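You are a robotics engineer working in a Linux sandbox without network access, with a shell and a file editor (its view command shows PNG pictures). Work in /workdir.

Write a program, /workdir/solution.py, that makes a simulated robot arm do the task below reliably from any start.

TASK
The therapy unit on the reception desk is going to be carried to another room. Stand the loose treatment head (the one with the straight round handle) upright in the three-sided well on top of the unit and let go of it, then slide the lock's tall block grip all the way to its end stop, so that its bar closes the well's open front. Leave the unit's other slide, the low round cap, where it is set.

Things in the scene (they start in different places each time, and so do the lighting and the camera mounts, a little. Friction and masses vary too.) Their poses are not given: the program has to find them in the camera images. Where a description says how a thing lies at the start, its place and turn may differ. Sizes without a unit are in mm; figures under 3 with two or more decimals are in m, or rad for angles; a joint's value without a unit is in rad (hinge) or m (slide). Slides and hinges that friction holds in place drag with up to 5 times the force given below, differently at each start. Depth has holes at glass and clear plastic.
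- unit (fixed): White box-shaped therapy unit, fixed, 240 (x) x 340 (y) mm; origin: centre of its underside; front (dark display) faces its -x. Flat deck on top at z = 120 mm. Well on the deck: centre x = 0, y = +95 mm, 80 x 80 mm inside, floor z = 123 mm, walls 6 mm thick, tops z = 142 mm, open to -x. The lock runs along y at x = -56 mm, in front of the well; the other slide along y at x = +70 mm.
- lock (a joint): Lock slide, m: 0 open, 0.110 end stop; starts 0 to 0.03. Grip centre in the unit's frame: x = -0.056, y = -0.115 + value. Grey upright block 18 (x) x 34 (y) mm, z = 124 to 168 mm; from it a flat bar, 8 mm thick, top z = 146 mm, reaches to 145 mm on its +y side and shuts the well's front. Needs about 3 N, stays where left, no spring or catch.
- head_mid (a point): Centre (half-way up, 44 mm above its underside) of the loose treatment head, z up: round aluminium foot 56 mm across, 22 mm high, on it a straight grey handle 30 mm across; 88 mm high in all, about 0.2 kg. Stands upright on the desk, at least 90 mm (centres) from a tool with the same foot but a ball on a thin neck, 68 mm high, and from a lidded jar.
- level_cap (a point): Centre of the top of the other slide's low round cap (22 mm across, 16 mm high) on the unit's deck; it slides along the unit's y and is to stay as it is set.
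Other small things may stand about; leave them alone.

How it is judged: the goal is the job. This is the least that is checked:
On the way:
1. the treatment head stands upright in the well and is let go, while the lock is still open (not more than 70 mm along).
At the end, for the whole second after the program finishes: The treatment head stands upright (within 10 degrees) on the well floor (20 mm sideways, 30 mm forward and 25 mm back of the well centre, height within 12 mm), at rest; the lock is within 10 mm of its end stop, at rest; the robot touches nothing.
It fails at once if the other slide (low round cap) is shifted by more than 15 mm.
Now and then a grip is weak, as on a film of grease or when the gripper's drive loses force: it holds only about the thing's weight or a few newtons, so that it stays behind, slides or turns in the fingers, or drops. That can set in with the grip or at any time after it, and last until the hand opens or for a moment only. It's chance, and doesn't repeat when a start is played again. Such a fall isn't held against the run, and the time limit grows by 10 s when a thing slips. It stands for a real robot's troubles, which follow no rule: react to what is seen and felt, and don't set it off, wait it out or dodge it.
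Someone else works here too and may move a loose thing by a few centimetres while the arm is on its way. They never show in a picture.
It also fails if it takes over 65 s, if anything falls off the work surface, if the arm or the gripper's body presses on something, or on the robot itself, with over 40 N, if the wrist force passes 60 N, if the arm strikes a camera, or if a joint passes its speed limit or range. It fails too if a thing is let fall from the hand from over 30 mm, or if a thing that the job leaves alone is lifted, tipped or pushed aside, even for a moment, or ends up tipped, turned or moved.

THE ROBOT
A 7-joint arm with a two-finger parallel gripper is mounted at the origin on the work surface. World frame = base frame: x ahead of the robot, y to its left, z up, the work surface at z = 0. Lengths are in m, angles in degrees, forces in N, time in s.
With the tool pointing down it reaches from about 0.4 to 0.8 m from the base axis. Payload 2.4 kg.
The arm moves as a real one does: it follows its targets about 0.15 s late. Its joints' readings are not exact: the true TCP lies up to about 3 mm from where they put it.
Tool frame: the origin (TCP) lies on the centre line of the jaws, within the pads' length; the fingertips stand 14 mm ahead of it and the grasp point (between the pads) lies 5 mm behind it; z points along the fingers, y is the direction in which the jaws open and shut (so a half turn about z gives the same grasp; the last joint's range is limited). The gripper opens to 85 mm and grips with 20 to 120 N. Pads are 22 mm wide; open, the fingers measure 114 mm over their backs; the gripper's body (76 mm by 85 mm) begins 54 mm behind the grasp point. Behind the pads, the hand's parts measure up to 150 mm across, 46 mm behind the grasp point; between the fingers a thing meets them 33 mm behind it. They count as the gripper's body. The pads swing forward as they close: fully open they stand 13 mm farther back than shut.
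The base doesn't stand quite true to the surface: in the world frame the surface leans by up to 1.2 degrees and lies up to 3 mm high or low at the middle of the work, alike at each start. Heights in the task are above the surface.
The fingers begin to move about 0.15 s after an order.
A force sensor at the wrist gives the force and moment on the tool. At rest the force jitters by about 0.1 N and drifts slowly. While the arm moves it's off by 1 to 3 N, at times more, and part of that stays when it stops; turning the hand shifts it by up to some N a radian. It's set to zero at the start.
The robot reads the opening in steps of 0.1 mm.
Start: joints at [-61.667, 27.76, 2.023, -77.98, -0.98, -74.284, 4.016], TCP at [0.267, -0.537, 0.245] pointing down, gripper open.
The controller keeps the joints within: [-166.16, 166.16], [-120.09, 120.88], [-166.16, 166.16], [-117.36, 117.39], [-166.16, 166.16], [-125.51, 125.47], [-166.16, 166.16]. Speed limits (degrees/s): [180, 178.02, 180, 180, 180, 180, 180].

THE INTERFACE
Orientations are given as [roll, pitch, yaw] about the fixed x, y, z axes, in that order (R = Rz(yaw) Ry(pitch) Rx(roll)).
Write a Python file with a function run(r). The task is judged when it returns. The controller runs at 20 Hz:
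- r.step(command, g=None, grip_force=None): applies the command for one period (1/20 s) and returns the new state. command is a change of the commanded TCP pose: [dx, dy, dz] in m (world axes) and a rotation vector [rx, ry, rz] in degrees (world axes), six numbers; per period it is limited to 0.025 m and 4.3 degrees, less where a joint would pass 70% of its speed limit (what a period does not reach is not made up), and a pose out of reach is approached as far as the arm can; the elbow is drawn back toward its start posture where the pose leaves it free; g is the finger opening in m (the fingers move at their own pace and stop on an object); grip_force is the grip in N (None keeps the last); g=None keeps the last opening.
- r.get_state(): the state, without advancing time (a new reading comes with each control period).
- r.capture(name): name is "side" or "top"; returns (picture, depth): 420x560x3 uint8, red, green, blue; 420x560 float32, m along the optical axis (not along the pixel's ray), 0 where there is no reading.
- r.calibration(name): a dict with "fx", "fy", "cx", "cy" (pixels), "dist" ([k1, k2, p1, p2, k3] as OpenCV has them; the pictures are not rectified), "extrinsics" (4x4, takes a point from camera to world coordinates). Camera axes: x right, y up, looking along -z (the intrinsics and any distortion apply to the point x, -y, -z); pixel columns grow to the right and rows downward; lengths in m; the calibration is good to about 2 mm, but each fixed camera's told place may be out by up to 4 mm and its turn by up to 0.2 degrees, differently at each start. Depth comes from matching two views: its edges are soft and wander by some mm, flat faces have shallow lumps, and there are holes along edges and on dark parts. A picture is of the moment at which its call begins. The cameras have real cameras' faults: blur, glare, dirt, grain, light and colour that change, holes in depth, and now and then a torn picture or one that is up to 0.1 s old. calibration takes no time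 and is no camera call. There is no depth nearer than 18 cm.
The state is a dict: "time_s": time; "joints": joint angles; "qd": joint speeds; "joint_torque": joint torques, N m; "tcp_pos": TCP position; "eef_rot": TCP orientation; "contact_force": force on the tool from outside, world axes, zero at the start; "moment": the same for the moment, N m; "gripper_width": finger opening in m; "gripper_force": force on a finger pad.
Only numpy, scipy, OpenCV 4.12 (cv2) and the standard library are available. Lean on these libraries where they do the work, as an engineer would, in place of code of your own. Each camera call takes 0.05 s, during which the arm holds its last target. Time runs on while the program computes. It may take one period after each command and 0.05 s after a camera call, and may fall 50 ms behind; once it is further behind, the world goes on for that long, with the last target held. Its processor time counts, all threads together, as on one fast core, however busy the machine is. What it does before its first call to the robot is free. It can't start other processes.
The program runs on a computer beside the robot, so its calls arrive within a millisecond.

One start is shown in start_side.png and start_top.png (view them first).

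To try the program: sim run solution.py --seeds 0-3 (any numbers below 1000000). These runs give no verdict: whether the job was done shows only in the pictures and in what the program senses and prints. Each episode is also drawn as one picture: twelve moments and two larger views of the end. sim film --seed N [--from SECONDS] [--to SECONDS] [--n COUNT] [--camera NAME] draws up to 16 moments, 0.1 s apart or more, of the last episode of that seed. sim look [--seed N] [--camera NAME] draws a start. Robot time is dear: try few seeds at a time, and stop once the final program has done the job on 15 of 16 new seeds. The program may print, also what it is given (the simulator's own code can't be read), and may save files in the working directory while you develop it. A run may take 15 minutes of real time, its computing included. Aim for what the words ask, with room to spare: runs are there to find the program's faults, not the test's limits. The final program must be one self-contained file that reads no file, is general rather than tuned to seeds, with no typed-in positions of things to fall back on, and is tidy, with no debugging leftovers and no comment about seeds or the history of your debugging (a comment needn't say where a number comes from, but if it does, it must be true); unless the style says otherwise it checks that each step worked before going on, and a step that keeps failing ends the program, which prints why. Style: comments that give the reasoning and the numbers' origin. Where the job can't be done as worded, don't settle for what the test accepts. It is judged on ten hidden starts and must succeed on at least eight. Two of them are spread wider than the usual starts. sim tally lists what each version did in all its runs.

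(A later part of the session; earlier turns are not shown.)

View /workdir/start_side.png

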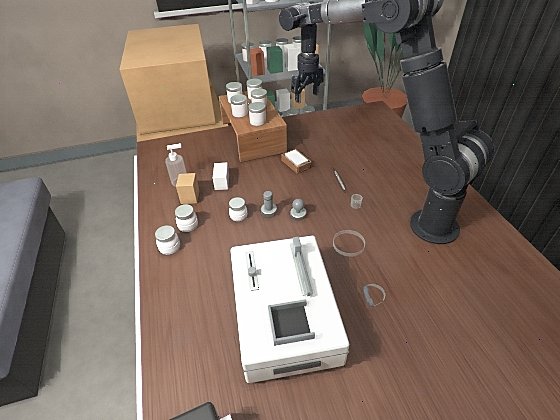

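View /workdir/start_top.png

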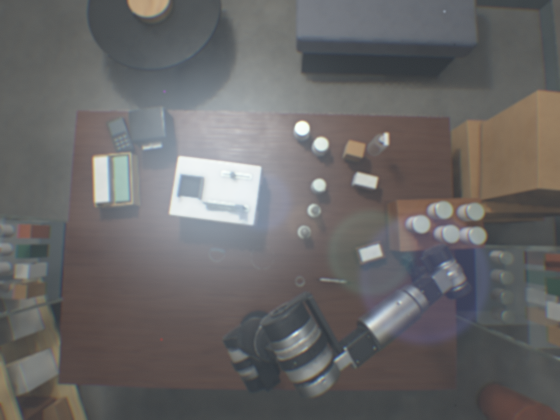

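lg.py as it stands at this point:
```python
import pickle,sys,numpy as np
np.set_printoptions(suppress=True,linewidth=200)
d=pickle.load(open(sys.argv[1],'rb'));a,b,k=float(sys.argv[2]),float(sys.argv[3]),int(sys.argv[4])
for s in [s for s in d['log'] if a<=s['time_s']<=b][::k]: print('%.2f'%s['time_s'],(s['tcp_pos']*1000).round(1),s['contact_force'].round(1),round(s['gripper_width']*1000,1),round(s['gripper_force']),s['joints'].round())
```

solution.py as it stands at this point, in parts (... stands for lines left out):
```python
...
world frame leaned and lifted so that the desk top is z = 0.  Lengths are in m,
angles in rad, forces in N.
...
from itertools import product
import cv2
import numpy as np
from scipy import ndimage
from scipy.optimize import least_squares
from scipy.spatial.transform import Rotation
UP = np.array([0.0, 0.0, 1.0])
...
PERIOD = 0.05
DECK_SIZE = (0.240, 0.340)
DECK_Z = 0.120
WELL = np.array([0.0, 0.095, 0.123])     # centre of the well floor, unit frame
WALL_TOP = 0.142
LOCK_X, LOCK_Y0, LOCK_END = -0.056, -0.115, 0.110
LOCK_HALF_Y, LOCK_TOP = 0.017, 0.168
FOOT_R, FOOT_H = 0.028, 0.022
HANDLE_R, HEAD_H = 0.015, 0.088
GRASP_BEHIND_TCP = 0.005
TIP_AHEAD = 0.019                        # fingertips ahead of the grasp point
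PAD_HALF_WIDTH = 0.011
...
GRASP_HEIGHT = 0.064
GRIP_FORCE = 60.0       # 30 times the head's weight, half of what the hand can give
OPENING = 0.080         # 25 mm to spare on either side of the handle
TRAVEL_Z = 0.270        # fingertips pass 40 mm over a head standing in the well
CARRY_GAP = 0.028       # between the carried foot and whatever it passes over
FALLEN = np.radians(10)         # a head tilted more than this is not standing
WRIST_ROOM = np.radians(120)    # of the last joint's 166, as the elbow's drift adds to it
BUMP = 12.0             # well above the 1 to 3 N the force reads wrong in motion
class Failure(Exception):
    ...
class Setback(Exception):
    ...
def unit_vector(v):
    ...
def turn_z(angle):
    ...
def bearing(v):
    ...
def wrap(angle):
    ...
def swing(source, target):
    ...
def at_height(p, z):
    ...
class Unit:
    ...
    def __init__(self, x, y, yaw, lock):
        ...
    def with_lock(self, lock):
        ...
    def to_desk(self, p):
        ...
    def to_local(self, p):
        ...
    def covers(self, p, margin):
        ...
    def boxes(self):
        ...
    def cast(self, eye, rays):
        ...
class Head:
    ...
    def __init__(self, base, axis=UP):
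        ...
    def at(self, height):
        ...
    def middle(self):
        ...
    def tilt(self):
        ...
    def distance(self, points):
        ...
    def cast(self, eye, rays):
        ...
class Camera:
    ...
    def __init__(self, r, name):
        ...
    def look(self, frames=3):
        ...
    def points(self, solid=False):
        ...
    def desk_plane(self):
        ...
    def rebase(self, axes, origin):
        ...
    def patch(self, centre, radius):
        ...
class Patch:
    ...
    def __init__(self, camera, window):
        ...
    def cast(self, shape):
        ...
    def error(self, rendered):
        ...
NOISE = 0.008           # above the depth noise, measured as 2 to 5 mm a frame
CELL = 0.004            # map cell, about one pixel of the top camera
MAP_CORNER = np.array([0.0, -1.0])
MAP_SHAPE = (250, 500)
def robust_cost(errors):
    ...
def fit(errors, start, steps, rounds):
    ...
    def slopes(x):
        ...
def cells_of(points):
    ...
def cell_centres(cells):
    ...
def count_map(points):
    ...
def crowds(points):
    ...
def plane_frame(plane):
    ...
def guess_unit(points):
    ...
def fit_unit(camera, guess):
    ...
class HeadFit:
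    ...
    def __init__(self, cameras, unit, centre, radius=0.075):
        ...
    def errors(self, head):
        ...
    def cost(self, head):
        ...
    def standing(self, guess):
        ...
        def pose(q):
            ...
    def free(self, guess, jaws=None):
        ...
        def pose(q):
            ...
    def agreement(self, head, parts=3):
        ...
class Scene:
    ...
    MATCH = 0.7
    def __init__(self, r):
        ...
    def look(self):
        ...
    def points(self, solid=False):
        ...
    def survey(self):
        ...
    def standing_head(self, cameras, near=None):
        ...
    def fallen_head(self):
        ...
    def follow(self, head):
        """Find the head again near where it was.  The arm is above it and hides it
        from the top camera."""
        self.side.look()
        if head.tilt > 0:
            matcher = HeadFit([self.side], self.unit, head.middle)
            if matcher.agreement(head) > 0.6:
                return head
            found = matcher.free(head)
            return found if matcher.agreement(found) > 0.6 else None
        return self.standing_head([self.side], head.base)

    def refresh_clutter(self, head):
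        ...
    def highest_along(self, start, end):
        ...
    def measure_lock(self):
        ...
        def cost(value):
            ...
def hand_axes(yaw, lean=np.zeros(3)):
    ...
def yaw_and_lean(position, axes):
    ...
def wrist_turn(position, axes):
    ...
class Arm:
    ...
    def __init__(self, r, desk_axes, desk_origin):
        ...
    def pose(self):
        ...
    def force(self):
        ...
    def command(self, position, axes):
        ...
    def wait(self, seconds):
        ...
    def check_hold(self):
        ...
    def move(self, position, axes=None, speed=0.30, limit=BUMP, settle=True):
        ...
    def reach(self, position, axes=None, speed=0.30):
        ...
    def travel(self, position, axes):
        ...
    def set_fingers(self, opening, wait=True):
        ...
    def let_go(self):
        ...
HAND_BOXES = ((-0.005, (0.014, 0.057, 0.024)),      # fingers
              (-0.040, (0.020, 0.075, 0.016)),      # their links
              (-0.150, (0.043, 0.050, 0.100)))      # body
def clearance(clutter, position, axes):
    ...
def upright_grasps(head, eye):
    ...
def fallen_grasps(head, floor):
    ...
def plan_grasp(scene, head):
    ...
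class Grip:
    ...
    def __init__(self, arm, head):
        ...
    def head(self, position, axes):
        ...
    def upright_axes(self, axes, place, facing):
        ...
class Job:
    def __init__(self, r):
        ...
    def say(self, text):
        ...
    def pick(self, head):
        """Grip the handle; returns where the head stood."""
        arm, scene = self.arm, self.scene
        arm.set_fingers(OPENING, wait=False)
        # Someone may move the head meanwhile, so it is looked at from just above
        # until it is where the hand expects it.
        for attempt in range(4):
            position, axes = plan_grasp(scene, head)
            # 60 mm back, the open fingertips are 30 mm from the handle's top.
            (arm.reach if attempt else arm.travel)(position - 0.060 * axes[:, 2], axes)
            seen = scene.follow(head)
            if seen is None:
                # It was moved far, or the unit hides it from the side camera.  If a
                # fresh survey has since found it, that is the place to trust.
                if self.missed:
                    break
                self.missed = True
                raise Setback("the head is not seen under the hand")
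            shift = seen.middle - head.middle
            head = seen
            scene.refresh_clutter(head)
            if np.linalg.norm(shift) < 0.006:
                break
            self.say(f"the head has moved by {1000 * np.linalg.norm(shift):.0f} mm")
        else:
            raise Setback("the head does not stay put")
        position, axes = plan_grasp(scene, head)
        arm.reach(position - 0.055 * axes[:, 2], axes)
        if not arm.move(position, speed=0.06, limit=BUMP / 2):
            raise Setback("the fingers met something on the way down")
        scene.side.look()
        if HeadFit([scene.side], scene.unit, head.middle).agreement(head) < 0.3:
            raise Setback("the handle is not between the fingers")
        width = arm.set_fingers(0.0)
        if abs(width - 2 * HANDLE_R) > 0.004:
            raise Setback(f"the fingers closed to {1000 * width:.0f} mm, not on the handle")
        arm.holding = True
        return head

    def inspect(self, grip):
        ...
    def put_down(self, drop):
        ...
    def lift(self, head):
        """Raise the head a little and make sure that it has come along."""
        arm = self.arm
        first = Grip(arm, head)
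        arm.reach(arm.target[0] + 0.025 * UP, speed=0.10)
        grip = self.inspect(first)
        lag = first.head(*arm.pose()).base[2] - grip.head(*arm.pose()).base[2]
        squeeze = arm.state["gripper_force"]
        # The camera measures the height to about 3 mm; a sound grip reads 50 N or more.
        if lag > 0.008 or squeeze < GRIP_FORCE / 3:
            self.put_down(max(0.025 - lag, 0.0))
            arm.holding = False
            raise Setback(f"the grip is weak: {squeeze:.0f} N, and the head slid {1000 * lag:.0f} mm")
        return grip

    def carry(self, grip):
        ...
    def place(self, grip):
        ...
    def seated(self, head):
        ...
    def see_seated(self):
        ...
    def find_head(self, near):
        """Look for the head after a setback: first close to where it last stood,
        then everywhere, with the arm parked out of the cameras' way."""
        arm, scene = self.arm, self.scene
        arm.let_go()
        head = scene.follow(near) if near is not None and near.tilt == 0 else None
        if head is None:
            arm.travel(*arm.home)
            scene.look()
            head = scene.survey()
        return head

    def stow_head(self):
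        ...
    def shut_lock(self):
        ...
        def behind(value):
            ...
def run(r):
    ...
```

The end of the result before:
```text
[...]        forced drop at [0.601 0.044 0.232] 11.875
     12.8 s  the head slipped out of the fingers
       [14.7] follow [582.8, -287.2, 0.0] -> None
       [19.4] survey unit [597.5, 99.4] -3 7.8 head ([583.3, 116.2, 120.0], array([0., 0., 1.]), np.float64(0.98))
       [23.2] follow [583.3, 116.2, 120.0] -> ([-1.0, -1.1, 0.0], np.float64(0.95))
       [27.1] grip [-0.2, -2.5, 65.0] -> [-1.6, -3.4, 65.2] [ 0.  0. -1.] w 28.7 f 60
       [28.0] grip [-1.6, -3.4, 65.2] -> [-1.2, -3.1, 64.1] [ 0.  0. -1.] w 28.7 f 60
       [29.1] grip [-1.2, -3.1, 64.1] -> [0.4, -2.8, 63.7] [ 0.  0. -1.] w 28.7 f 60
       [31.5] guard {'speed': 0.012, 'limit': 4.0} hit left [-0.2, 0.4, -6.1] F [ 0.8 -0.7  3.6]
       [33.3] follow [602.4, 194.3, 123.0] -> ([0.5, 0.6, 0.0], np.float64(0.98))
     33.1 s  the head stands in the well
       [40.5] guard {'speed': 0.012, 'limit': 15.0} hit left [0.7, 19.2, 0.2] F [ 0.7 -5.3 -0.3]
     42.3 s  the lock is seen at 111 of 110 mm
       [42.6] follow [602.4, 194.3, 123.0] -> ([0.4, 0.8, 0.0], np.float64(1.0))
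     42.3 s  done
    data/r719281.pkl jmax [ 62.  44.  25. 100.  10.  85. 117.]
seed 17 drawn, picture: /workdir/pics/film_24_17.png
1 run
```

```bash
cd /workdir; python3 lg.py data/r710820.pkl 7.3 10 2; python3 lg.py data/r739828.pkl 7.5 9.5 2;  python3 lg.py data/r710820.pkl 30 38 5; sim film --seed 13 --from 29 --to 38 --n 6
```

View /workdir/pics/film_23_13.png

```text
7.30 [ 467.8 -255.2   65.1] [0.6 0.6 0.2] 80.1 0 [ -25.   32.   -0. -101.   -0.  -48.   60.]
7.55 [ 467.6 -255.2   65. ] [0.6 0.5 0.3] 80.1 0 [ -25.   32.   -0. -101.   -0.  -48.   60.]
7.65 [ 467.5 -255.1   64.8] [0.7 0.6 0.3] 80.1 0 [ -25.   32.   -0. -101.   -0.  -48.   60.]
7.75 [ 467.4 -255.1   64.7] [0.7 0.5 0.4] 67.5 0 [ -24.   32.   -0. -101.   -0.  -48.   60.]
7.85 [ 467.3 -255.    64.6] [0.6 0.7 0.1] 52.8 0 [ -24.   32.   -0. -101.   -0.  -48.   60.]
7.95 [ 467.5 -255.2   64.8] [-3.9  1.2  3. ] 37.4 1 [ -24.   32.   -0. -101.   -0.  -48.   59.]
8.05 [ 468.  -255.5   65.1] [-0.3  0.6  0.3] 28.7 59 [ -24.   32.   -1. -100.   -0.  -48.   59.]
8.15 [ 468.1 -255.5   65.1] [0.8 0.4 1.5] 28.7 59 [ -24.   32.   -1. -100.   -0.  -48.   59.]
8.25 [ 468.1 -255.5   65.1] [0.7 0.2 1.5] 28.7 59 [ -24.   32.   -1. -100.    0.  -48.   59.]
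8.35 [ 467.6 -255.1   65.3] [ 0.4  0.8 -2.3] 29.2 37 [ -24.   32.   -1. -100.    0.  -48.   59.]
8.45 [ 466.8 -254.6   70. ] [ 0.7  1.1 -2.2] 29.2 35 [ -24.   32.   -1. -100.    0.  -48.   59.]
8.55 [ 467.7 -255.1   79.9] [ 0.5  1.2 -1.8] 29.2 35 [ -24.   31.   -1. -100.    0.  -50.   59.]
8.65 [ 468.8 -255.6   87.8] [ 0.9  0.5 -0.6] 29.2 35 [ -24.   30.   -1. -100.    0.  -50.   59.]
8.75 [ 468.6 -255.4   90. ] [ 0.4  0.2 -1.1] 29.2 35 [-24.  30.  -1. -99.   0. -51.  59.]
8.85 [ 468.1 -255.2   90. ] [ 0.5  0.5 -1.6] 29.2 35 [-24.  30.  -1. -99.   0. -51.  59.]
9.10 [ 468.1 -255.3   90.2] [ 0.6  0.5 -1.6] 29.2 35 [-24.  30.  -1. -99.   0. -51.  59.]
9.20 [ 467.9 -255.1   90.4] [ 0.5  0.5 -2.1] 29.2 35 [-24.  30.  -1. -99.   0. -51.  59.]
9.30 [ 467.1 -254.8   94. ] [ 0.2  0.5 -3.1] 29.2 35 [-24.  30.  -1. -99.   0. -51.  59.]
9.40 [ 467.1 -254.7  107.5] [-0.1  0.9 -2.6] 29.2 35 [-24.  29.  -1. -99.   0. -53.  59.]
9.50 [ 468. -255.  129.] [ 0.6  0.4 -2.2] 29.2 35 [-24.  27.  -1. -97.   0. -56.  59.]
9.60 [ 468.7 -255.   153.2] [ 0.3  0.8 -0.7] 29.2 35 [-24.  25.  -1. -96.   0. -59.  59.]
9.70 [ 469.1 -254.9  177.6] [ 0.9  0.5 -1.2] 29.2 35 [-24.  24.  -1. -95.   0. -62.  59.]
9.80 [ 469.2 -255.   201.7] [ 0.4  0.9 -0.2] 29.2 35 [-24.  22.  -1. -93.   0. -65.  59.]
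9.90 [ 469.7 -255.3  222. ] [ 0.5  0.6 -0.6] 29.2 35 [-24.  21.  -1. -91.   0. -67.  59.]
10.00 [ 469.8 -255.6  233.4] [0.2 0.7 1.1] 35.1 0 [-24.  21.  -1. -90.   0. -69.  59.]
7.52 [ 583.4 -126.6   60.2] [-1.5  0.1 -0. ] 80.1 0 [-10.  39.   2. -89.  -2. -52.  93.]
7.62 [ 583.7 -126.6   60. ] [-1.2  0.   0.2] 80.1 0 [-10.  39.   2. -89.  -2. -52.  93.]
7.72 [ 583.7 -126.6   60. ] [-1.1  0.2  0.2] 80.1 0 [-10.  39.   2. -89.  -2. -52.  93.]
7.82 [ 583.7 -126.6   60. ] [-1.3  0.2  0.1] 80.1 0 [-10.  39.   1. -89.  -2. -52.  93.]
7.92 [ 583.6 -126.6   60. ] [-1.2  0.1  0.2] 67.5 0 [-10.  39.   1. -89.  -2. -52.  93.]
8.02 [ 583.5 -126.6   59.8] [-1.2  0.   0.2] 52.8 0 [-10.  39.   1. -89.  -2. -52.  93.]
8.12 [ 583.4 -126.6   59.7] [-1.2  0.2  0.1] 37.4 0 [-10.  39.   1. -89.  -2. -52.  93.]
8.22 [ 583.6 -126.7   59.9] [-1.9  0.7  3.5] 28.7 59 [-10.  39.   1. -89.  -2. -52.  93.]
8.32 [ 583.6 -126.6   59.9] [-1.2  0.4  3.1] 28.7 59 [-10.  39.   1. -89.  -2. -52.  93.]
8.42 [ 583.5 -126.6   59.8] [-1.   0.1  1.6] 28.7 59 [-10.  39.   1. -89.  -2. -52.  93.]
8.52 [ 583.3 -126.5   60. ] [-1.   0.1 -2.8] 28.7 59 [-10.  39.   1. -89.  -1. -52.  93.]
8.62 [ 582.4 -126.2   64.4] [-1.5  0.6 -2.4] 28.7 59 [-10.  38.   1. -89.  -1. -53.  93.]
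8.72 [ 583.4 -126.4   74.4] [-0.7  0.  -2.3] 28.7 59 [-10.  38.   1. -89.  -1. -54.  93.]
8.82 [ 584.6 -126.6   82.7] [-0.6  0.4 -1.4] 28.9 50 [-10.  37.   1. -88.  -1. -55.  93.]
8.92 [ 584.4 -126.6   84.9] [-1.   0.1 -1.9] 28.9 50 [-10.  37.   1. -88.  -1. -55.  93.]
9.02 [ 584.  -126.5   84.9] [-1.   0.4 -2.1] 28.9 50 [-10.  37.   1. -88.  -1. -55.  93.]
9.27 [ 583.8 -126.5   84.9] [-1.2  0.3 -2.1] 28.9 50 [ -9.  37.   1. -88.  -1. -55.  93.]
9.37 [ 583.8 -126.5   85.2] [-0.9  0.2 -2.4] 28.9 50 [ -9.  37.   1. -88.  -1. -55.  93.]
9.47 [ 583.  -126.3   88.7] [-1.   0.7 -3.2] 28.9 50 [ -9.  37.   1. -88.  -1. -56.  93.]
30.01 [594.2  77.2 264. ] [ 2.4 -2.3 -3.8] 27.2 59 [ -48.   48.   41.  -90.   59.  -82. -124.]
30.26 [599.2 137.6 263.7] [ 3.1 -2.3 -4.8] 27.2 59 [ -44.   47.   42.  -93.   63.  -77. -126.]
30.51 [604.1 198.  263.3] [ 2.6 -2.3 -5.7] 27.2 59 [ -39.   46.   42.  -94.   66.  -72. -128.]
30.76 [607.3 248.6 263.8] [ 3.1 -2.1 -4.4] 27.2 59 [ -35.   46.   43.  -95.   69.  -68. -129.]
31.01 [608.4 256.5 263. ] [ 2.6 -2.3 -4.7] 27.2 59 [ -34.   46.   43.  -95.   70.  -68. -129.]
31.41 [609.3 256.  262.6] [ 2.4 -2.6 -4.1] 27.2 59 [ -33.   46.   42.  -95.   70.  -68. -130.]
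31.66 [609.9 256.  244.8] [ 2.7 -2.9 -4.6] 27.2 59 [ -33.   48.   41.  -94.   70.  -68. -131.]
31.91 [610.2 255.9 224.1] [ 2.  -2.5 -5. ] 27.2 59 [ -32.   50.   40.  -94.   70.  -68. -133.]
32.16 [610.3 256.  221.4] [ 2.9 -2.4 -4.5] 27.2 59 [ -32.   51.   39.  -94.   70.  -68. -133.]
32.41 [610.5 255.8 216.5] [ 3.  -2.4 -4.3] 27.2 59 [ -31.   51.   39.  -93.   70.  -68. -134.]
32.66 [610.6 255.9 204.8] [ 2.6 -2.6 -4.8] 27.2 59 [ -31.   52.   38.  -93.   70.  -68. -135.]
32.91 [610.2 255.8 197.3] [ 2.8 -2.5 -4.6] 27.2 59 [ -31.   53.   37.  -93.   70.  -68. -135.]
33.16 [610.  255.8 196.5] [ 2.8 -2.2 -4.5] 27.2 59 [ -30.   53.   37.  -93.   70.  -69. -135.]
33.41 [610.2 255.8 194.2] [ 2.6 -2.6 -4.7] 27.2 59 [ -30.   53.   37.  -93.   70.  -69. -136.]
33.66 [610.2 255.8 191.2] [ 2.7 -2.6 -5. ] 27.2 59 [ -30.   54.   37.  -93.   70.  -69. -136.]
33.91 [610.4 255.9 190.1] [ 3.  -3.7  3. ] 27.2 59 [ -30.   54.   36.  -93.   70.  -69. -136.]
34.16 [610.5 255.7 190.1] [ 2.4 -2.6  0.1] 27.2 59 [ -30.   54.   36.  -93.   70.  -69. -136.]
34.41 [610.4 255.5 189.7] [ 2.4 -2.3 -2.9] 48.0 0 [ -30.   54.   36.  -93.   70.  -69. -136.]
34.66 [610.3 255.6 190.1] [ 2.4 -2.2 -2.9] 79.9 0 [ -30.   54.   36.  -93.   70.  -69. -136.]
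34.91 [610.4 255.5 190.4] [ 2.6 -2.1 -3. ] 80.1 0 [ -29.   54.   36.  -92.   71.  -69. -136.]
35.16 [607.7 238.6 191. ] [ 2.  -1.7 -2.3] 80.1 0 [ -31.   53.   35.  -92.   70.  -71. -136.]
35.41 [605.5 193.3 190.4] [ 2.7 -3.3 -3. ] 80.1 0 [ -34.   53.   34.  -92.   67.  -74. -135.]
35.66 [603.9 185.7 190.6] [ 2.5 -2.3 -2.8] 80.1 0 [ -34.   53.   34.  -92.   67.  -75. -135.]
36.11 [603.6 185.6 190.5] [ 2.7 -2.2 -3.2] 74.3 0 [ -34.   53.   34.  -92.   67.  -75. -135.]
36.36 [604.  185.9 212.8] [ 2.7 -2.3 -4.2] 37.4 0 [ -35.   51.   34.  -92.   68.  -76. -133.]
36.61 [604.4 186.2 263.8] [ 2.8 -2.3 -1.8] 0.6 0 [ -35.   45.   35.  -93.   69.  -77. -129.]
36.86 [603.9 186.2 273.7] [ 2.7 -1.8 -3.4] -0.0 0 [ -35.   44.   35.  -93.   70.  -77. -128.]
37.11 [597.8 174.7 271.5] [ 2.5 -1.9 -2.7] 0.0 0 [ -35.   40.   32.  -93.   66.  -76. -124.]
37.36 [585.2 153.3 270.8] [ 2.8 -2.8 -2. ] 0.0 0 [ -31.   31.   28.  -92.   56.  -74. -115.]
37.61 [572.9 129.8 269.6] [ 2.2 -1.7 -0.8] 0.0 0 [ -26.   25.   24.  -91.   44.  -72. -105.]
37.86 [560.5 105.8 268.7] [ 2.6 -2.5 -0.3] 0.0 0 [-19.  20.  20. -90.  30. -71. -94.]
picture: /workdir/pics/part_1_13.png
```

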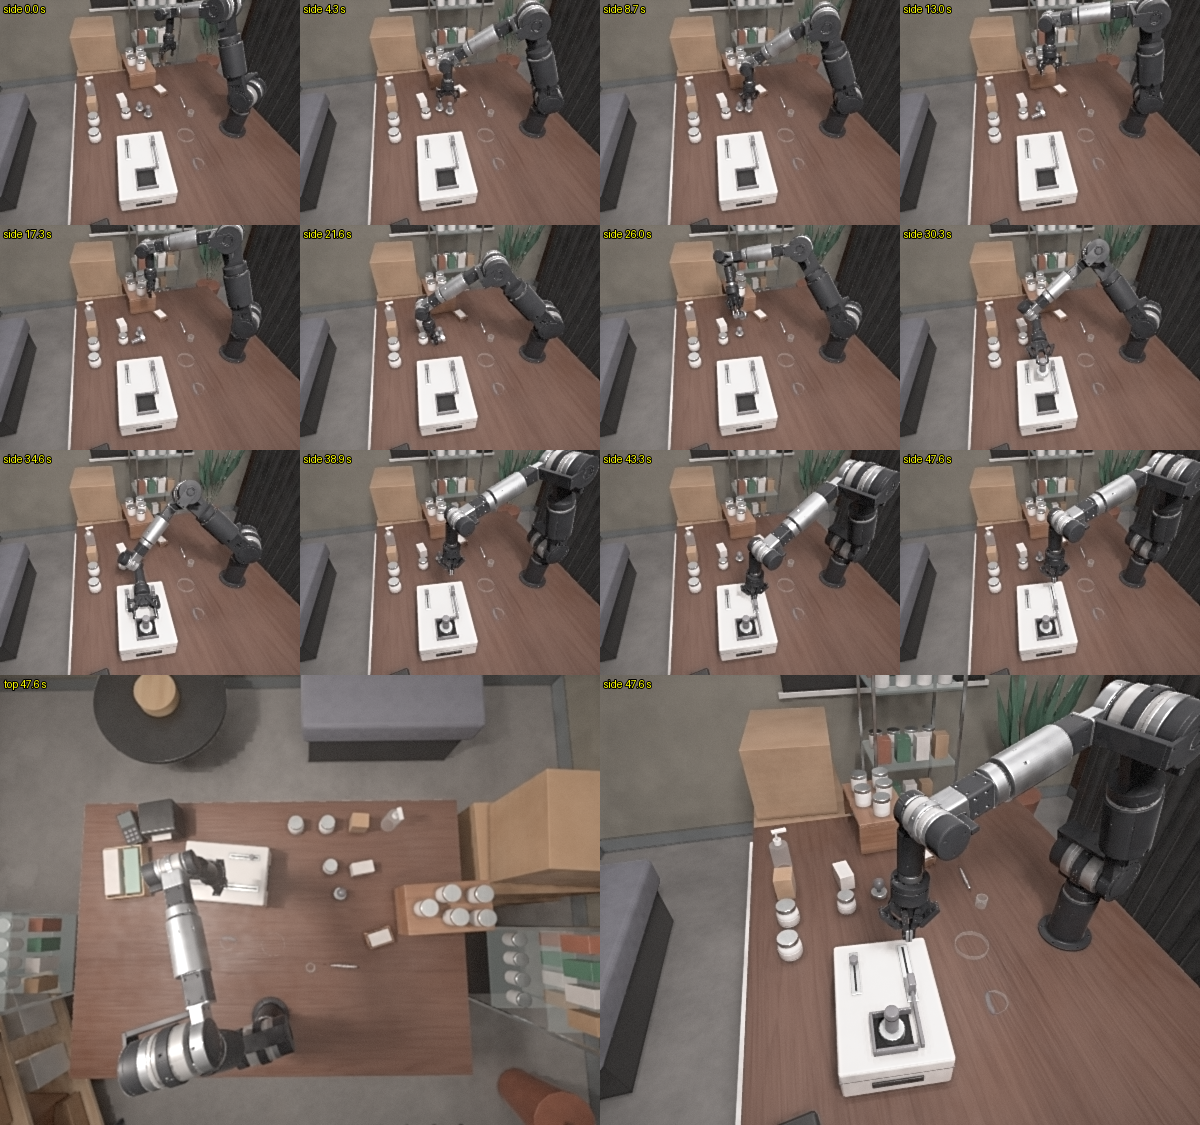

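```bash
cd /workdir; python3 - <<'E'
s=open('solution.py').read()
def rep(a,b):
    global s
    assert s.count(a)==1,a
    s=s.replace(a,b)
rep('''        # The camera measures the height to about 3 mm; a sound grip reads 50 N or more.
        if lag > 0.008 or squeeze < GRIP_FORCE / 3:
''','''        # The camera has the height to about 3 mm, and a sound grip reads within 2 N
        # of the order.  A weak one is better renewed here than lost high up.
        if lag > 0.008 or squeeze < 0.9 * GRIP_FORCE:
''')
rep('''            (arm.reach if attempt else arm.travel)(position - 0.060 * axes[:, 2], axes)
''','''            hover = position - 0.060 * axes[:, 2]
            close = attempt > 0 or np.linalg.norm(hover - arm.target[0]) < 0.03
            (arm.reach if close else arm.travel)(hover, axes)
''')
rep('''        head = scene.follow(near) if near is not None and near.tilt == 0 else None
''','''        head = scene.follow(near) if near is not None and near.tilt < FALLEN else None
''')
rep('''        if head.tilt > 0:
''','''        if head.tilt > FALLEN:
''')
rep('''            if np.linalg.norm(shift) < 0.006:
''','''            if np.linalg.norm(shift) < 0.008:       # the cameras differ by up to 5 mm
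''')
open('solution.py','w').write(s)
E
cat > weak.txt <<'E'

_step=_R.step
def step(s,cmd,g=None,grip_force=None):
    if g==0.0 and not hasattr(s,'n'): s.n=1;grip_force=30
    return _step(s,cmd,g,grip_force)
_R.step=step
E
python3 mk.py weak.txt; sim run dev.py --seeds 16; sed -n '/^class Scene/,$p' solution.py; awk 'length>110' solution.py
```

```text
seed 16: ran (37.03 s, 0.78 s of it while the program computed)
  peaks (forces smoothed over 0.04 s; joint_speed as a share of its limit): {'wrist_N': 21.16, 'joint_speed': 0.29}; upsets: ['head was moved 20 mm at 2.8 s']
  printed:
       [1.0] survey unit [578.9, 123.8] -3 14.3 head ([563.8, -123.4, 0.0], array([0., 0., 1.]), np.float64(0.98))
       [4.5] follow [563.8, -123.4, 0.0] -> ([19.1, -3.0, 0.0], np.float64(0.97))
      4.4 s  the head has moved by 19 mm
       [5.6] follow [582.9, -126.4, 0.0] -> ([0.3, -0.2, 0.0], np.float64(0.99))
      9.3 s  the head is not seen clearly in the hand
       [9.3] grip [-0.4, -0.2, 64.2] -> [-0.4, -0.2, 64.2] [ 0.  0. -1.] w 29.3 f 32
       [11.1] guard {'speed': 0.012, 'limit': 4.0} hit left [-0.2, 0.4, -5.1] F [-1.6  1.8  9.3]
     11.1 s  the grip is weak: 32 N, and the head slid 0 mm
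       [12.8] follow [583.2, -126.5, 0.0] -> ([-1.1, 0.1, 0.0], np.float64(0.99))
       [13.8] follow [582.1, -126.4, 0.0] -> ([-0.3, -0.5, 0.0], np.float64(0.99))
     17.6 s  the head is not seen clearly in the hand
       [17.6] grip [-0.8, 0.6, 64.7] -> [-0.8, 0.6, 64.7] [ 0. -0. -1.] w 28.7 f 59
       [19.1] grip [-0.8, 0.6, 64.7] -> [1.0, 0.5, 63.6] [ 0. -0. -1.] w 28.7 f 59
       [20.2] grip [1.0, 0.5, 63.6] -> [-0.2, 1.2, 63.4] [ 0.  0. -1.] w 28.7 f 59
       [22.1] grip [-0.2, 1.2, 63.4] -> [1.4, 4.0, 63.7] [ 0.  0. -1.] w 28.7 f 59
       [24.5] guard {'speed': 0.012, 'limit': 4.0} hit left [-0.1, 0.4, -6.4] F [-0.4  1.1  4.2]
       [26.3] follow [584.4, 218.6, 123.0] -> ([0.9, 1.1, 0.0], np.float64(1.0))
     26.1 s  the head stands in the well
       [33.7] guard {'speed': 0.012, 'limit': 15.0} hit left [0.2, 13.9, -0.2] F [-0.5 -4.9  2.4]
     35.4 s  the lock is seen at 110 of 110 mm
       [35.7] follow [584.4, 218.6, 123.0] -> ([0.9, 0.8, 0.0], np.float64(1.0))
     35.4 s  done
    data/r739828.pkl jmax [ 62.  39.   7.  98.   4.  78. 120.]
seed 16 drawn, picture: /workdir/pics/film_25_16.png
1 run
class Scene:
    """What is known of the desk, the unit and the clutter; finds the head."""

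    # With both cameras the head's agreement was measured at 0.85 or more, and that
    # of other things at under 0.7 even before the test for air around the handle.
    MATCH = 0.7

    def __init__(self, r):
        self.side, self.top = self.cameras = [Camera(r, "side"), Camera(r, "top")]
        self.look()
        # Each camera is levelled on its own view of the desk and shifted so that
        # both agree on the unit; their mean is the best tie to the robot's frame.
        planes = [camera.desk_plane() for camera in self.cameras]
        self.desk_axes, self.desk_origin = plane_frame(np.mean(planes, axis=0))
        for camera, plane in zip(self.cameras, planes):
            camera.rebase(*plane_frame(plane))
        guess = guess_unit(self.points())
        poses = np.array([fit_unit(camera, guess) for camera in self.cameras])
        if np.linalg.norm(poses[0, :2] - poses[1, :2]) > 0.020:     # beyond their stated errors
            raise Failure("the two cameras disagree on where the unit is")
        self.unit = Unit(*poses.mean(0))
        for camera, pose in zip(self.cameras, poses):
            camera.eye[:2] += self.unit.origin[:2] - pose[:2]
        self.clutter = np.zeros((0, 3))

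    def look(self):
        for camera in self.cameras:
            camera.look(5)

    def points(self, solid=False):
        return np.vstack([camera.points(solid) for camera in self.cameras])

    def survey(self):
        """Find the head in both latest views, taken with the arm out of the way,
        and note everything else as clutter."""
        head = self.standing_head(self.cameras) or self.fallen_head()
        if head is None:
            return None
        points = self.points(solid=True)
        self.clutter = points[(points[:, 2] > 0.010) & (head.distance(points) > FOOT_R + 0.010)]
        return head

    def standing_head(self, cameras, near=None):
        """The best match for an upright head on the desk or the deck, anywhere or
        within 0.1 m of a place."""
        points, solid = (np.vstack([c.points(kind) for c in cameras]) for kind in (False, True))
        if near is not None:
            points = points[np.linalg.norm(points[:, :2] - near[:2], axis=1) < 0.10]
        best, best_score = None, self.MATCH
        for floor, where in ((0.0, ~self.unit.covers(points, 0.015)),
                             (DECK_Z, self.unit.covers(points, 0.0))):
            # The top of the handle, above the 68 mm of the ball tool.
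            band = np.abs(points[:, 2] - floor - 0.083) < 0.011
            level = solid[np.abs(solid[:, 2] - floor - 0.073) < 0.020]
            for xy in crowds(points[where & band]):
                guess = Head([*xy, floor])
                if floor and np.abs(self.unit.to_local(guess.base) - WELL).max() < 0.04:
                    guess.base[2] = WELL[2]
                matcher = HeadFit(cameras, self.unit, guess.middle)
                head = matcher.standing(guess)
                # Unlike a box or a jar, the handle has only air around it.
                radius = np.linalg.norm(level[:, :2] - head.base[:2], axis=1)
                if ((radius > 0.026) & (radius < 0.045)).sum() > 0.2 * (radius < 0.026).sum():
                    continue
                score = matcher.agreement(head)
                if score > best_score:
                    best, best_score = head, score
        return best

    def fallen_head(self):
        """The best match in any attitude among things new since the last survey."""
        if not len(self.clutter):
            return None
        before = np.zeros(MAP_SHAPE)
        np.maximum.at(before, cells_of(self.clutter), self.clutter[:, 2])
        before = ndimage.maximum_filter(before, 3)
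        points = self.points(solid=True)
        new = points[(points[:, 2] > before[cells_of(points)] + 0.012) & (points[:, 2] < 0.24)]
        best, best_score = None, 0.6        # no look-alike is among the new things
        for xy in crowds(new)[:3]:
            blob = new[np.linalg.norm(new[:, :2] - xy, axis=1) < 0.06]
            middle = blob.mean(0) - HANDLE_R * UP       # the cameras see its upper side
            matcher = HeadFit(self.cameras, self.unit, middle, 0.085)
            axes = [turn_z(yaw) @ [np.sin(tilt), 0, np.cos(tilt)]
                    for tilt in np.radians([20, 60, 95]) for yaw in np.radians(range(0, 360, 30))]
            guesses = sorted((Head(middle - a * HEAD_H * 0.4, a) for a in axes), key=matcher.cost)
            head = min((matcher.free(guess) for guess in guesses[:3]), key=matcher.cost)
            score = matcher.agreement(head)
            if score > best_score:
                best, best_score = head, score
        return best

    def follow(self, head):
        """Find the head again near where it was.  The arm is above it and hides it
        from the top camera."""
        self.side.look()
        if head.tilt > FALLEN:
            matcher = HeadFit([self.side], self.unit, head.middle)
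            if matcher.agreement(head) > 0.6:
                return head
            found = matcher.free(head)
            return found if matcher.agreement(found) > 0.6 else None
        return self.standing_head([self.side], head.base)

    def refresh_clutter(self, head):
        """Add what the side camera shows now below the hand: things may be moved."""
        points = self.side.points(solid=True)
        low = (points[:, 2] > 0.010) & (points[:, 2] < head.middle[2] + 0.04)
        points = np.vstack([self.clutter, points[low]])
        self.clutter = points[head.distance(points) > FOOT_R + 0.010]

    def highest_along(self, start, end):
        """The highest thing that a carried foot passes over between two places."""
        run = (end - start)[:2]
        offsets = self.clutter[:, :2] - start[:2]
        along = np.clip(offsets @ run / max(run @ run, 1e-9), 0, 1)
        under = np.linalg.norm(offsets - along[:, None] * run, axis=1) < FOOT_R + 0.012
        under &= self.clutter[:, 2] < TRAVEL_Z      # higher points are the parked arm
        return self.clutter[under, 2].max(initial=0.0)

    def measure_lock(self):
        """Read the lock's value from the side camera, trying its whole travel."""
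        self.side.look()
        patch = self.side.patch(self.unit.to_desk([LOCK_X, 0.0, WALL_TOP]), 0.14)

        def cost(value):
            return robust_cost(patch.error(patch.cast(self.unit.with_lock(value))))
        rough = min(np.arange(0, LOCK_END + 0.001, 0.010), key=cost)
        self.unit = self.unit.with_lock(min(rough + np.arange(-0.006, 0.0061, 0.001), key=cost))
        return self.unit.lock


# --------------------------------------------------------------------- motion

def hand_axes(yaw, lean=np.zeros(3)):
    """Tool axes: pointing down with x along yaw, then leaned by a rotation vector."""
    return Rotation.from_rotvec(lean).as_matrix() @ turn_z(yaw) @ np.diag([1.0, -1.0, -1.0])


def yaw_and_lean(position, axes):
    """The inverse of hand_axes.  The yaw is taken within a half turn of the arm's
    bearing, where the last joint is near zero, so that turns between two such
    yaws never wind that joint through its limit."""
    lean = swing(-UP, axes[:, 2])
    yaw = bearing(lean.inv().apply(axes[:, 0]))
    return bearing(position) + wrap(yaw - bearing(position)), lean.as_rotvec()


def wrist_turn(position, axes):
    """Roughly how far the last joint is from the middle of its range."""
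    return abs(yaw_and_lean(position, axes)[0] - bearing(position))


class Arm:
    """Moves the grasp point along straight lines in the desk frame."""

    def __init__(self, r, desk_axes, desk_origin):
        self.r, self.desk_axes, self.desk_origin = r, desk_axes, desk_origin
        self.state = r.get_state()
        self.target = self.home = self.pose()
        self.holding = False

    def pose(self):
        """The measured grasp point and tool axes."""
        axes = self.desk_axes.T @ Rotation.from_euler("xyz", self.state["eef_rot"], degrees=True).as_matrix()
        tcp = self.desk_axes.T @ (self.state["tcp_pos"] - self.desk_origin)
        return tcp - GRASP_BEHIND_TCP * axes[:, 2], axes

    def force(self):
        return self.desk_axes.T @ self.state["contact_force"]

    def command(self, position, axes):
        """One period toward a pose; the controller takes changes of its TCP target."""
        old_position, old_axes = self.target
        shift = position - old_position + GRASP_BEHIND_TCP * (axes - old_axes)[:, 2]
        turn = Rotation.from_matrix(axes @ old_axes.T).as_rotvec(degrees=True)
        self.state = self.r.step(np.r_[self.desk_axes @ shift, self.desk_axes @ turn])
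        self.target = position, axes

    def wait(self, seconds):
        for _ in range(round(seconds / PERIOD)):
            self.command(*self.target)

    def check_hold(self):
        """The fingers close past the handle's 30 mm only if it has left them."""
        if self.holding and self.state["gripper_width"] < 0.022:
            self.holding = False
            self.wait(0.3)
            raise Setback("the head slipped out of the fingers")

    def move(self, position, axes=None, speed=0.30, limit=BUMP, settle=True):
        """Go to a pose; returns False if a force over the limit stopped the move."""
        start, start_axes = self.target
        axes = start_axes if axes is None else axes
        (yaw0, lean0), (yaw1, lean1) = yaw_and_lean(start, start_axes), yaw_and_lean(position, axes)
        # Turning at 65 degrees/s keeps under the controller's 4.3 degrees a period.
        cruise = max(np.linalg.norm(position - start) / speed,
                     np.hypot(yaw1 - yaw0, np.linalg.norm(lean1 - lean0)) / np.radians(65))
        # Steady speed between ramps, which are longer for faster moves.
        ramp = np.hanning(round(speed / 0.04) + 3)
        shares = np.convolve(np.ones(int(cruise / PERIOD) + 1), ramp).cumsum()
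        shares = shares[1:-1] / shares[-1]
        rest = self.force()
        # The arm follows 0.15 s late, so the force is watched for a while longer.
        for s in np.r_[shares, np.ones(6 if settle else 0)]:
            self.command(start + s * (position - start),
                         hand_axes(yaw0 + s * (yaw1 - yaw0), lean0 + s * (lean1 - lean0)))
            self.check_hold()
            if np.linalg.norm(self.force() - rest) > limit:
                self.command(self.pose()[0], self.target[1])     # take back the target's lead
                self.wait(0.2)
                return False
        return True

    def reach(self, position, axes=None, speed=0.30):
        """Move through free space and check the arrival.  The controller drops what
        a period cannot do, so any shortfall is ordered again."""
        axes = self.target[1] if axes is None else axes
        for _ in range(3):
            if not self.move(position, axes, speed, limit=2 * BUMP):
                raise (Failure if self.holding else Setback)("the hand met something on its way")
            here, here_axes = self.pose()
            if (np.linalg.norm(here - position) < 0.002
                    and Rotation.from_matrix(here_axes @ axes.T).magnitude() < np.radians(1)):
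                return
            self.wait(0.2)
            self.target = self.pose()
        raise (Failure if self.holding else Setback)(f"the arm cannot reach {position.round(3)}")

    def travel(self, position, axes):
        """Go up, across above everything, and down to a pose."""
        here = self.target[0]
        height = max(TRAVEL_Z, position[2])
        corners = []
        if here[2] < height - 0.03:
            corners.append((at_height(here, height), None))
        if position[2] < height:
            corners.append((at_height(position, height), axes))
        for corner in corners:
            if not self.move(*corner, limit=2 * BUMP, settle=False):
                raise Setback("the hand met something on its way")
        self.reach(position, axes)

    def set_fingers(self, opening, wait=True):
        """Order an opening, wait until the fingers stand still, return the width."""
        self.state = self.r.step(np.zeros(6), opening, GRIP_FORCE)
        if wait:
            self.wait(0.25)     # they start 0.15 s after the order
            for _ in range(20):
                width = self.state["gripper_width"]
                self.wait(0.1)
                if abs(self.state["gripper_width"] - width) < 0.0003:
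                    break
        return self.state["gripper_width"]

    def let_go(self):
        """Open the hand and draw it back along the fingers, clear of the handle."""
        self.holding = False
        if self.set_fingers(OPENING) < OPENING - 0.015:
            raise Failure("the fingers do not open")
        position, axes = self.target
        self.move(position - 0.07 * axes[:, 2], speed=0.20)


# -------------------------------------------------------------------- the job
< truncated lines 294-320 >
...eans now, the less it leans once the head is upright, and then
    it must not point upward.  Gripping farther out, or with the fingertips only, gets
    it past things that the handle rests on."""
    hinge = unit_vector(np.cross(UP, head.axis))
    leans = np.clip(np.radians([35, 25, 15, 5]), head.tilt - np.pi / 2, head.tilt)
    for lean, flip, out, back in product(leans, (0, np.pi), (0, 0.010), (0, 0.004, 0.008, 0.012)):
        axes = hand_axes(bearing(head.axis) + flip, lean * hinge)
        position = head.at(GRASP_HEIGHT + out) - back * axes[:, 2]
        lowest = position[2] - TIP_AHEAD * np.cos(lean) - PAD_HALF_WIDTH * np.sin(lean)
        # The wrist, about 0.29 m behind the grasp point, keeps to the stated reach.
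        wrist = np.linalg.norm((position - 0.29 * axes[:, 2])[:2])
        beyond = max(0.40 - wrist, wrist - 0.80, 0.0)
        if lowest > floor + 0.003:
            yield position, axes, 0.4 * back + 0.2 * out - 0.02 * lean + 0.3 * beyond


def plan_grasp(scene, head):
    """The best pose for gripping the handle with room around the hand."""
    floor = DECK_Z if head.middle[2] > DECK_Z else 0.0
    clutter = scene.clutter[(np.linalg.norm(scene.clutter - head.middle, axis=1) < 0.25)
                            & (scene.clutter[:, 2] > floor + 0.010)]
    grasps = upright_grasps(head, scene.side.eye) if head.tilt < FALLEN else fallen_grasps(head, floor)
    best, best_merit = None, -np.inf
    for position, axes, drawback in grasps:
        room, turn = clearance(clutter, position, axes), wrist_turn(position, axes)
        # Merit is in m of room, which counts up to 15 mm: about twice the errors of
        # camera and arm.  The boxes are generous, so they may just touch.
        merit = min(room, 0.015) - drawback - 0.0005 * turn
        if room > -0.003 and turn < WRIST_ROOM and merit > best_merit:
            best, best_merit = (position, axes), merit
    if best is None:
        raise Setback("there is no room for the hand around the head")
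    return best


class Grip:
    """Where the head is in the hand."""

    def __init__(self, arm, head):
        position, axes = arm.pose()
        self.base = (head.base - position) @ axes
        self.axis = unit_vector(head.axis @ axes * [1, 0, 1])       # the pads square it up

    def head(self, position, axes):
        return Head(position + axes @ self.base, axes @ self.axis)

    def upright_axes(self, axes, place, facing):
        """Tool axes that hold the head upright at a place, with the jaws across the
        bearing facing.  A leaning hand must point that way; one that points down
        takes the nearer of its two turns."""
        axes = swing(axes @ self.axis, UP).as_matrix() @ axes
        yaw = yaw_and_lean(place, axes)[0]
        if axes[2, 2] > -np.cos(np.radians(20)):
            turn = wrap(facing - bearing(axes[:, 2]))
        else:
            turn = wrap(2 * (facing - yaw)) / 2
        goal = np.clip(wrap(yaw + turn - bearing(place)), -WRIST_ROOM, WRIST_ROOM) + bearing(place)
        return turn_z(goal - yaw) @ axes


class Job:
    def __init__(self, r):
        self.scene = Scene(r)
        self.arm = Arm(r, self.scene.desk_axes, self.scene.desk_origin)
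        self.missed = False     # whether the side camera has failed to show the head

    def say(self, text):
        print(f"{self.arm.state['time_s']:5.1f} s  {text}")

    def pick(self, head):
        """Grip the handle; returns where the head stood."""
        arm, scene = self.arm, self.scene
        arm.set_fingers(OPENING, wait=False)
        # Someone may move the head meanwhile, so it is looked at from just above
        # until it is where the hand expects it.
        for attempt in range(4):
            position, axes = plan_grasp(scene, head)
            # 60 mm back, the open fingertips are 30 mm from the handle's top.
            hover = position - 0.060 * axes[:, 2]
            close = attempt > 0 or np.linalg.norm(hover - arm.target[0]) < 0.03
            (arm.reach if close else arm.travel)(hover, axes)
            seen = scene.follow(head)
            if seen is None:
                # It was moved far, or the unit hides it from the side camera.  If a
                # fresh survey has since found it, that is the place to trust.
                if self.missed:
                    break
                self.missed = True
                raise Setback("the head is not seen under the hand")
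            shift = seen.middle - head.middle
            head = seen
            scene.refresh_clutter(head)
            if np.linalg.norm(shift) < 0.008:       # the cameras differ by up to 5 mm
                break
            self.say(f"the head has moved by {1000 * np.linalg.norm(shift):.0f} mm")
        else:
            raise Setback("the head does not stay put")
        position, axes = plan_grasp(scene, head)
        arm.reach(position - 0.055 * axes[:, 2], axes)
        if not arm.move(position, speed=0.06, limit=BUMP / 2):
            raise Setback("the fingers met something on the way down")
        scene.side.look()
        if HeadFit([scene.side], scene.unit, head.middle).agreement(head) < 0.3:
            raise Setback("the handle is not between the fingers")
        width = arm.set_fingers(0.0)
        if abs(width - 2 * HANDLE_R) > 0.004:
            raise Setback(f"the fingers closed to {1000 * width:.0f} mm, not on the handle")
        arm.holding = True
        return head

    def inspect(self, grip):
        """Measure the head in the hand, where it may have slid or turned.  If the
        view does not tell, the last known grip is kept."""
        self.scene.side.look()
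        self.arm.wait(PERIOD)
        self.arm.check_hold()
        position, axes = self.arm.pose()
        expected = grip.head(position, axes)
        matcher = HeadFit([self.scene.side], self.scene.unit, expected.at(0.025))
        # The pads let it slide along them and swing about the line between them.
        guesses = []
        for angle in np.radians([0, -15, 15, -35, 35]):
            turn = Rotation.from_rotvec(angle * axes[:, 1])
            base, axis = position + turn.apply(expected.base - position), turn.apply(expected.axis)
            guesses += [Head(base - slide * UP, axis) for slide in (0, 0.010, 0.020, 0.030)]
        seen = matcher.free(min(guesses, key=matcher.cost), jaws=axes[:, 1])
        if not matcher.agreement(seen, parts=1) > 0.6:      # the fingers hide the handle
            self.say("the head is not seen clearly in the hand")
            return grip
        # The axis is seen only to about 3 degrees, so a small turn is not believed.
        if seen.axis @ expected.axis > np.cos(np.radians(6)):
            seen = Head(seen.at(FOOT_H / 2) - expected.axis * FOOT_H / 2, expected.axis)
        return Grip(self.arm, seen)

    def put_down(self, drop):
        """Lower the head onto a floor thought to be drop below it; returns False if
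        it met something too high to be that floor."""
        arm = self.arm
        floor = arm.target[0] - drop * UP
        if drop > 0.008 and not arm.move(floor + 0.006 * UP, speed=0.05, limit=BUMP / 2):
            return arm.pose()[0][2] - floor[2] < 0.010      # the well's walls are 19 mm high
        # Creep until the floor is felt.  A weak grip gives way instead, and 5 mm
        # past the floor the palm is still clear of the handle.
        arm.move(floor - 0.005 * UP, speed=0.012, limit=4.0)
        return True

    def lift(self, head):
        """Raise the head a little and make sure that it has come along."""
        arm = self.arm
        first = Grip(arm, head)
        arm.reach(arm.target[0] + 0.025 * UP, speed=0.10)
        grip = self.inspect(first)
        lag = first.head(*arm.pose()).base[2] - grip.head(*arm.pose()).base[2]
        squeeze = arm.state["gripper_force"]
        # The camera has the height to about 3 mm, and a sound grip reads within 2 N
        # of the order.  A weak one is better renewed here than lost high up.
        if lag > 0.008 or squeeze < 0.9 * GRIP_FORCE:
            self.put_down(max(0.025 - lag, 0.0))
            arm.holding = False
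            raise Setback(f"the grip is weak: {squeeze:.0f} N, and the head slid {1000 * lag:.0f} mm")
        return grip

    def carry(self, grip):
        """Bring the head upright over the well."""
        arm, scene, unit = self.arm, self.scene, self.scene.unit
        well = unit.to_desk(WELL)
        start = grip.head(*arm.pose())
        route = [start.base, well]
        # From the slides' end of the unit, the lane between the two slides is low
        # and flat, so that a dropped head lands on its foot and on neither slide.
        entry = np.array([0.005, -DECK_SIZE[1] / 2, 0.0])
        if unit.to_local(start.base)[1] < entry[1]:
            route.insert(1, unit.to_desk(entry))
        height = CARRY_GAP + max(WALL_TOP, *map(scene.highest_along, route, route[1:]))
        if start.tilt > FALLEN:
            height += FOOT_R        # room for the foot's rim while the head is turned up
        axes = arm.target[1]
        stops = [start.base] * (2 if start.tilt > FALLEN else 1) + route[1:]
        # Straight up first.  The head is measured at every stop, so that each leg
        # allows for any sliding so far.
        for stop in stops:
            for _ in range(3):
                if arm.move(at_height(stop, height) - axes @ grip.base, axes, speed=0.25):
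                    break
                self.say("the head bumped into something")
                height += 0.015
                arm.reach(arm.target[0] + 0.020 * UP, speed=0.10)
                grip = self.inspect(grip)
            else:
                raise Failure("the way to the well is blocked")
            grip = self.inspect(grip)
            # Facing along the lane, a leaning hand lies between the slides.
            axes = grip.upright_axes(arm.target[1], well, bearing(unit.axes[:, 1]))
        return grip

    def place(self, grip):
        """Stand the head on the well's floor and let go."""
        arm = self.arm
        well = self.scene.unit.to_desk(WELL)
        for _ in range(3):
            # The side camera measured both head and well, so its own error cancels.
            axes = swing(arm.target[1] @ grip.axis, UP).as_matrix() @ arm.target[1]
            above = at_height(well, WALL_TOP + 0.012)
            arm.reach(above - axes @ grip.base, axes, speed=0.10)
            if self.put_down(above[2] - well[2]):
                arm.let_go()
                return
            self.say("the foot touched before it reached the well's floor")
            arm.reach(arm.target[0] + CARRY_GAP * UP, speed=0.10)
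            grip = self.inspect(grip)
        raise Failure("the head does not go down into the well")

    def seated(self, head):
        """Whether the head stands in the well, with its foot clear of the bar's path
        (52 mm in front of the centre, so 24 mm for the foot's centre)."""
        if head is None or head.tilt > np.radians(6):
            return False
        offset = self.scene.unit.to_local(head.base) - WELL
        return np.abs(offset[:2]).max() < 0.017 and abs(offset[2]) < 0.006

    def see_seated(self):
        return self.seated(self.scene.follow(Head(self.scene.unit.to_desk(WELL))))

    def find_head(self, near):
        """Look for the head after a setback: first close to where it last stood,
        then everywhere, with the arm parked out of the cameras' way."""
        arm, scene = self.arm, self.scene
        arm.let_go()
        head = scene.follow(near) if near is not None and near.tilt < FALLEN else None
        if head is None:
            arm.travel(*arm.home)
            scene.look()
            head = scene.survey()
        return head

    def stow_head(self):
        head = self.scene.survey()
        for _ in range(5):
            try:
                if head is None:
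                    raise Setback("the treatment head is not in view")
                if self.seated(head):
                    return
                head = self.pick(head)
                self.place(self.carry(self.lift(head)))
                if self.see_seated():
                    return
                raise Setback("the head is not seen standing in the well")
            except Setback as setback:
                self.say(setback)
                head = self.find_head(head)
        if not self.seated(head):
            raise Failure("five tries did not get the head into the well")

    def shut_lock(self):
        """Push the grip from behind with the shut fingertips.  Unlike a grasp, this
        cannot wedge against the slide if the hand is a few mm to one side."""
        arm, unit = self.arm, self.scene.unit

        def behind(value):
            """The grasp point when the pads touch the grip at this lock value.  The
            tips cover the upper half of the block, 26 mm above the deck."""
            y = LOCK_Y0 + value - LOCK_HALF_Y - PAD_HALF_WIDTH
            return unit.to_desk([LOCK_X, y, LOCK_TOP - 0.022 + TIP_AHEAD])

        # Jaws across the slide: the hand's narrow side then faces the head.
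        axes = min((hand_axes(unit.yaw + turn) for turn in (np.pi / 2, -np.pi / 2)),
                   key=lambda a: abs(yaw_and_lean(behind(0), a)[0] - yaw_and_lean(*arm.target)[0])
                   + 10 * (wrist_turn(behind(0), a) > np.radians(140)))
        for _ in range(3):
            start = behind(self.scene.unit.lock - 0.015)      # twice the error of its place
            arm.set_fingers(0.0, wait=False)
            try:
                arm.travel(start + 0.035 * UP, axes)
                if not arm.move(start, speed=0.06, limit=BUMP / 2):
                    raise Setback("the fingertips met something behind the lock's grip")
                # The slide drags with up to 15 N.  Its last 10 mm are taken slowly,
                # until the force rises above the drag: that is the end stop.
                if arm.move(behind(LOCK_END - 0.010), speed=0.06, limit=30.0):
                    arm.move(behind(LOCK_END + 0.016), speed=0.012, limit=15.0)
                arm.move(arm.target[0] - 0.012 * unit.axes[:, 1], speed=0.06, limit=np.inf)
            except Setback as setback:
                self.say(setback)
            arm.move(at_height(arm.target[0], TRAVEL_Z))
            value = self.scene.measure_lock()
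            self.say(f"the lock is seen at {1000 * value:.0f} of {1000 * LOCK_END:.0f} mm")
            if value > LOCK_END - 0.005:
                return
        raise Failure("three pushes did not bring the lock to its end stop")


def run(r):
    try:
        job = Job(r)
        job.stow_head()
        job.say("the head stands in the well")
        job.shut_lock()
        if not job.see_seated():
            raise Failure("the lock is shut, but the head is no longer seen upright in the well")
        job.say("done")
    except (Failure, Setback) as reason:
        print(f"stopped: {reason}")
```

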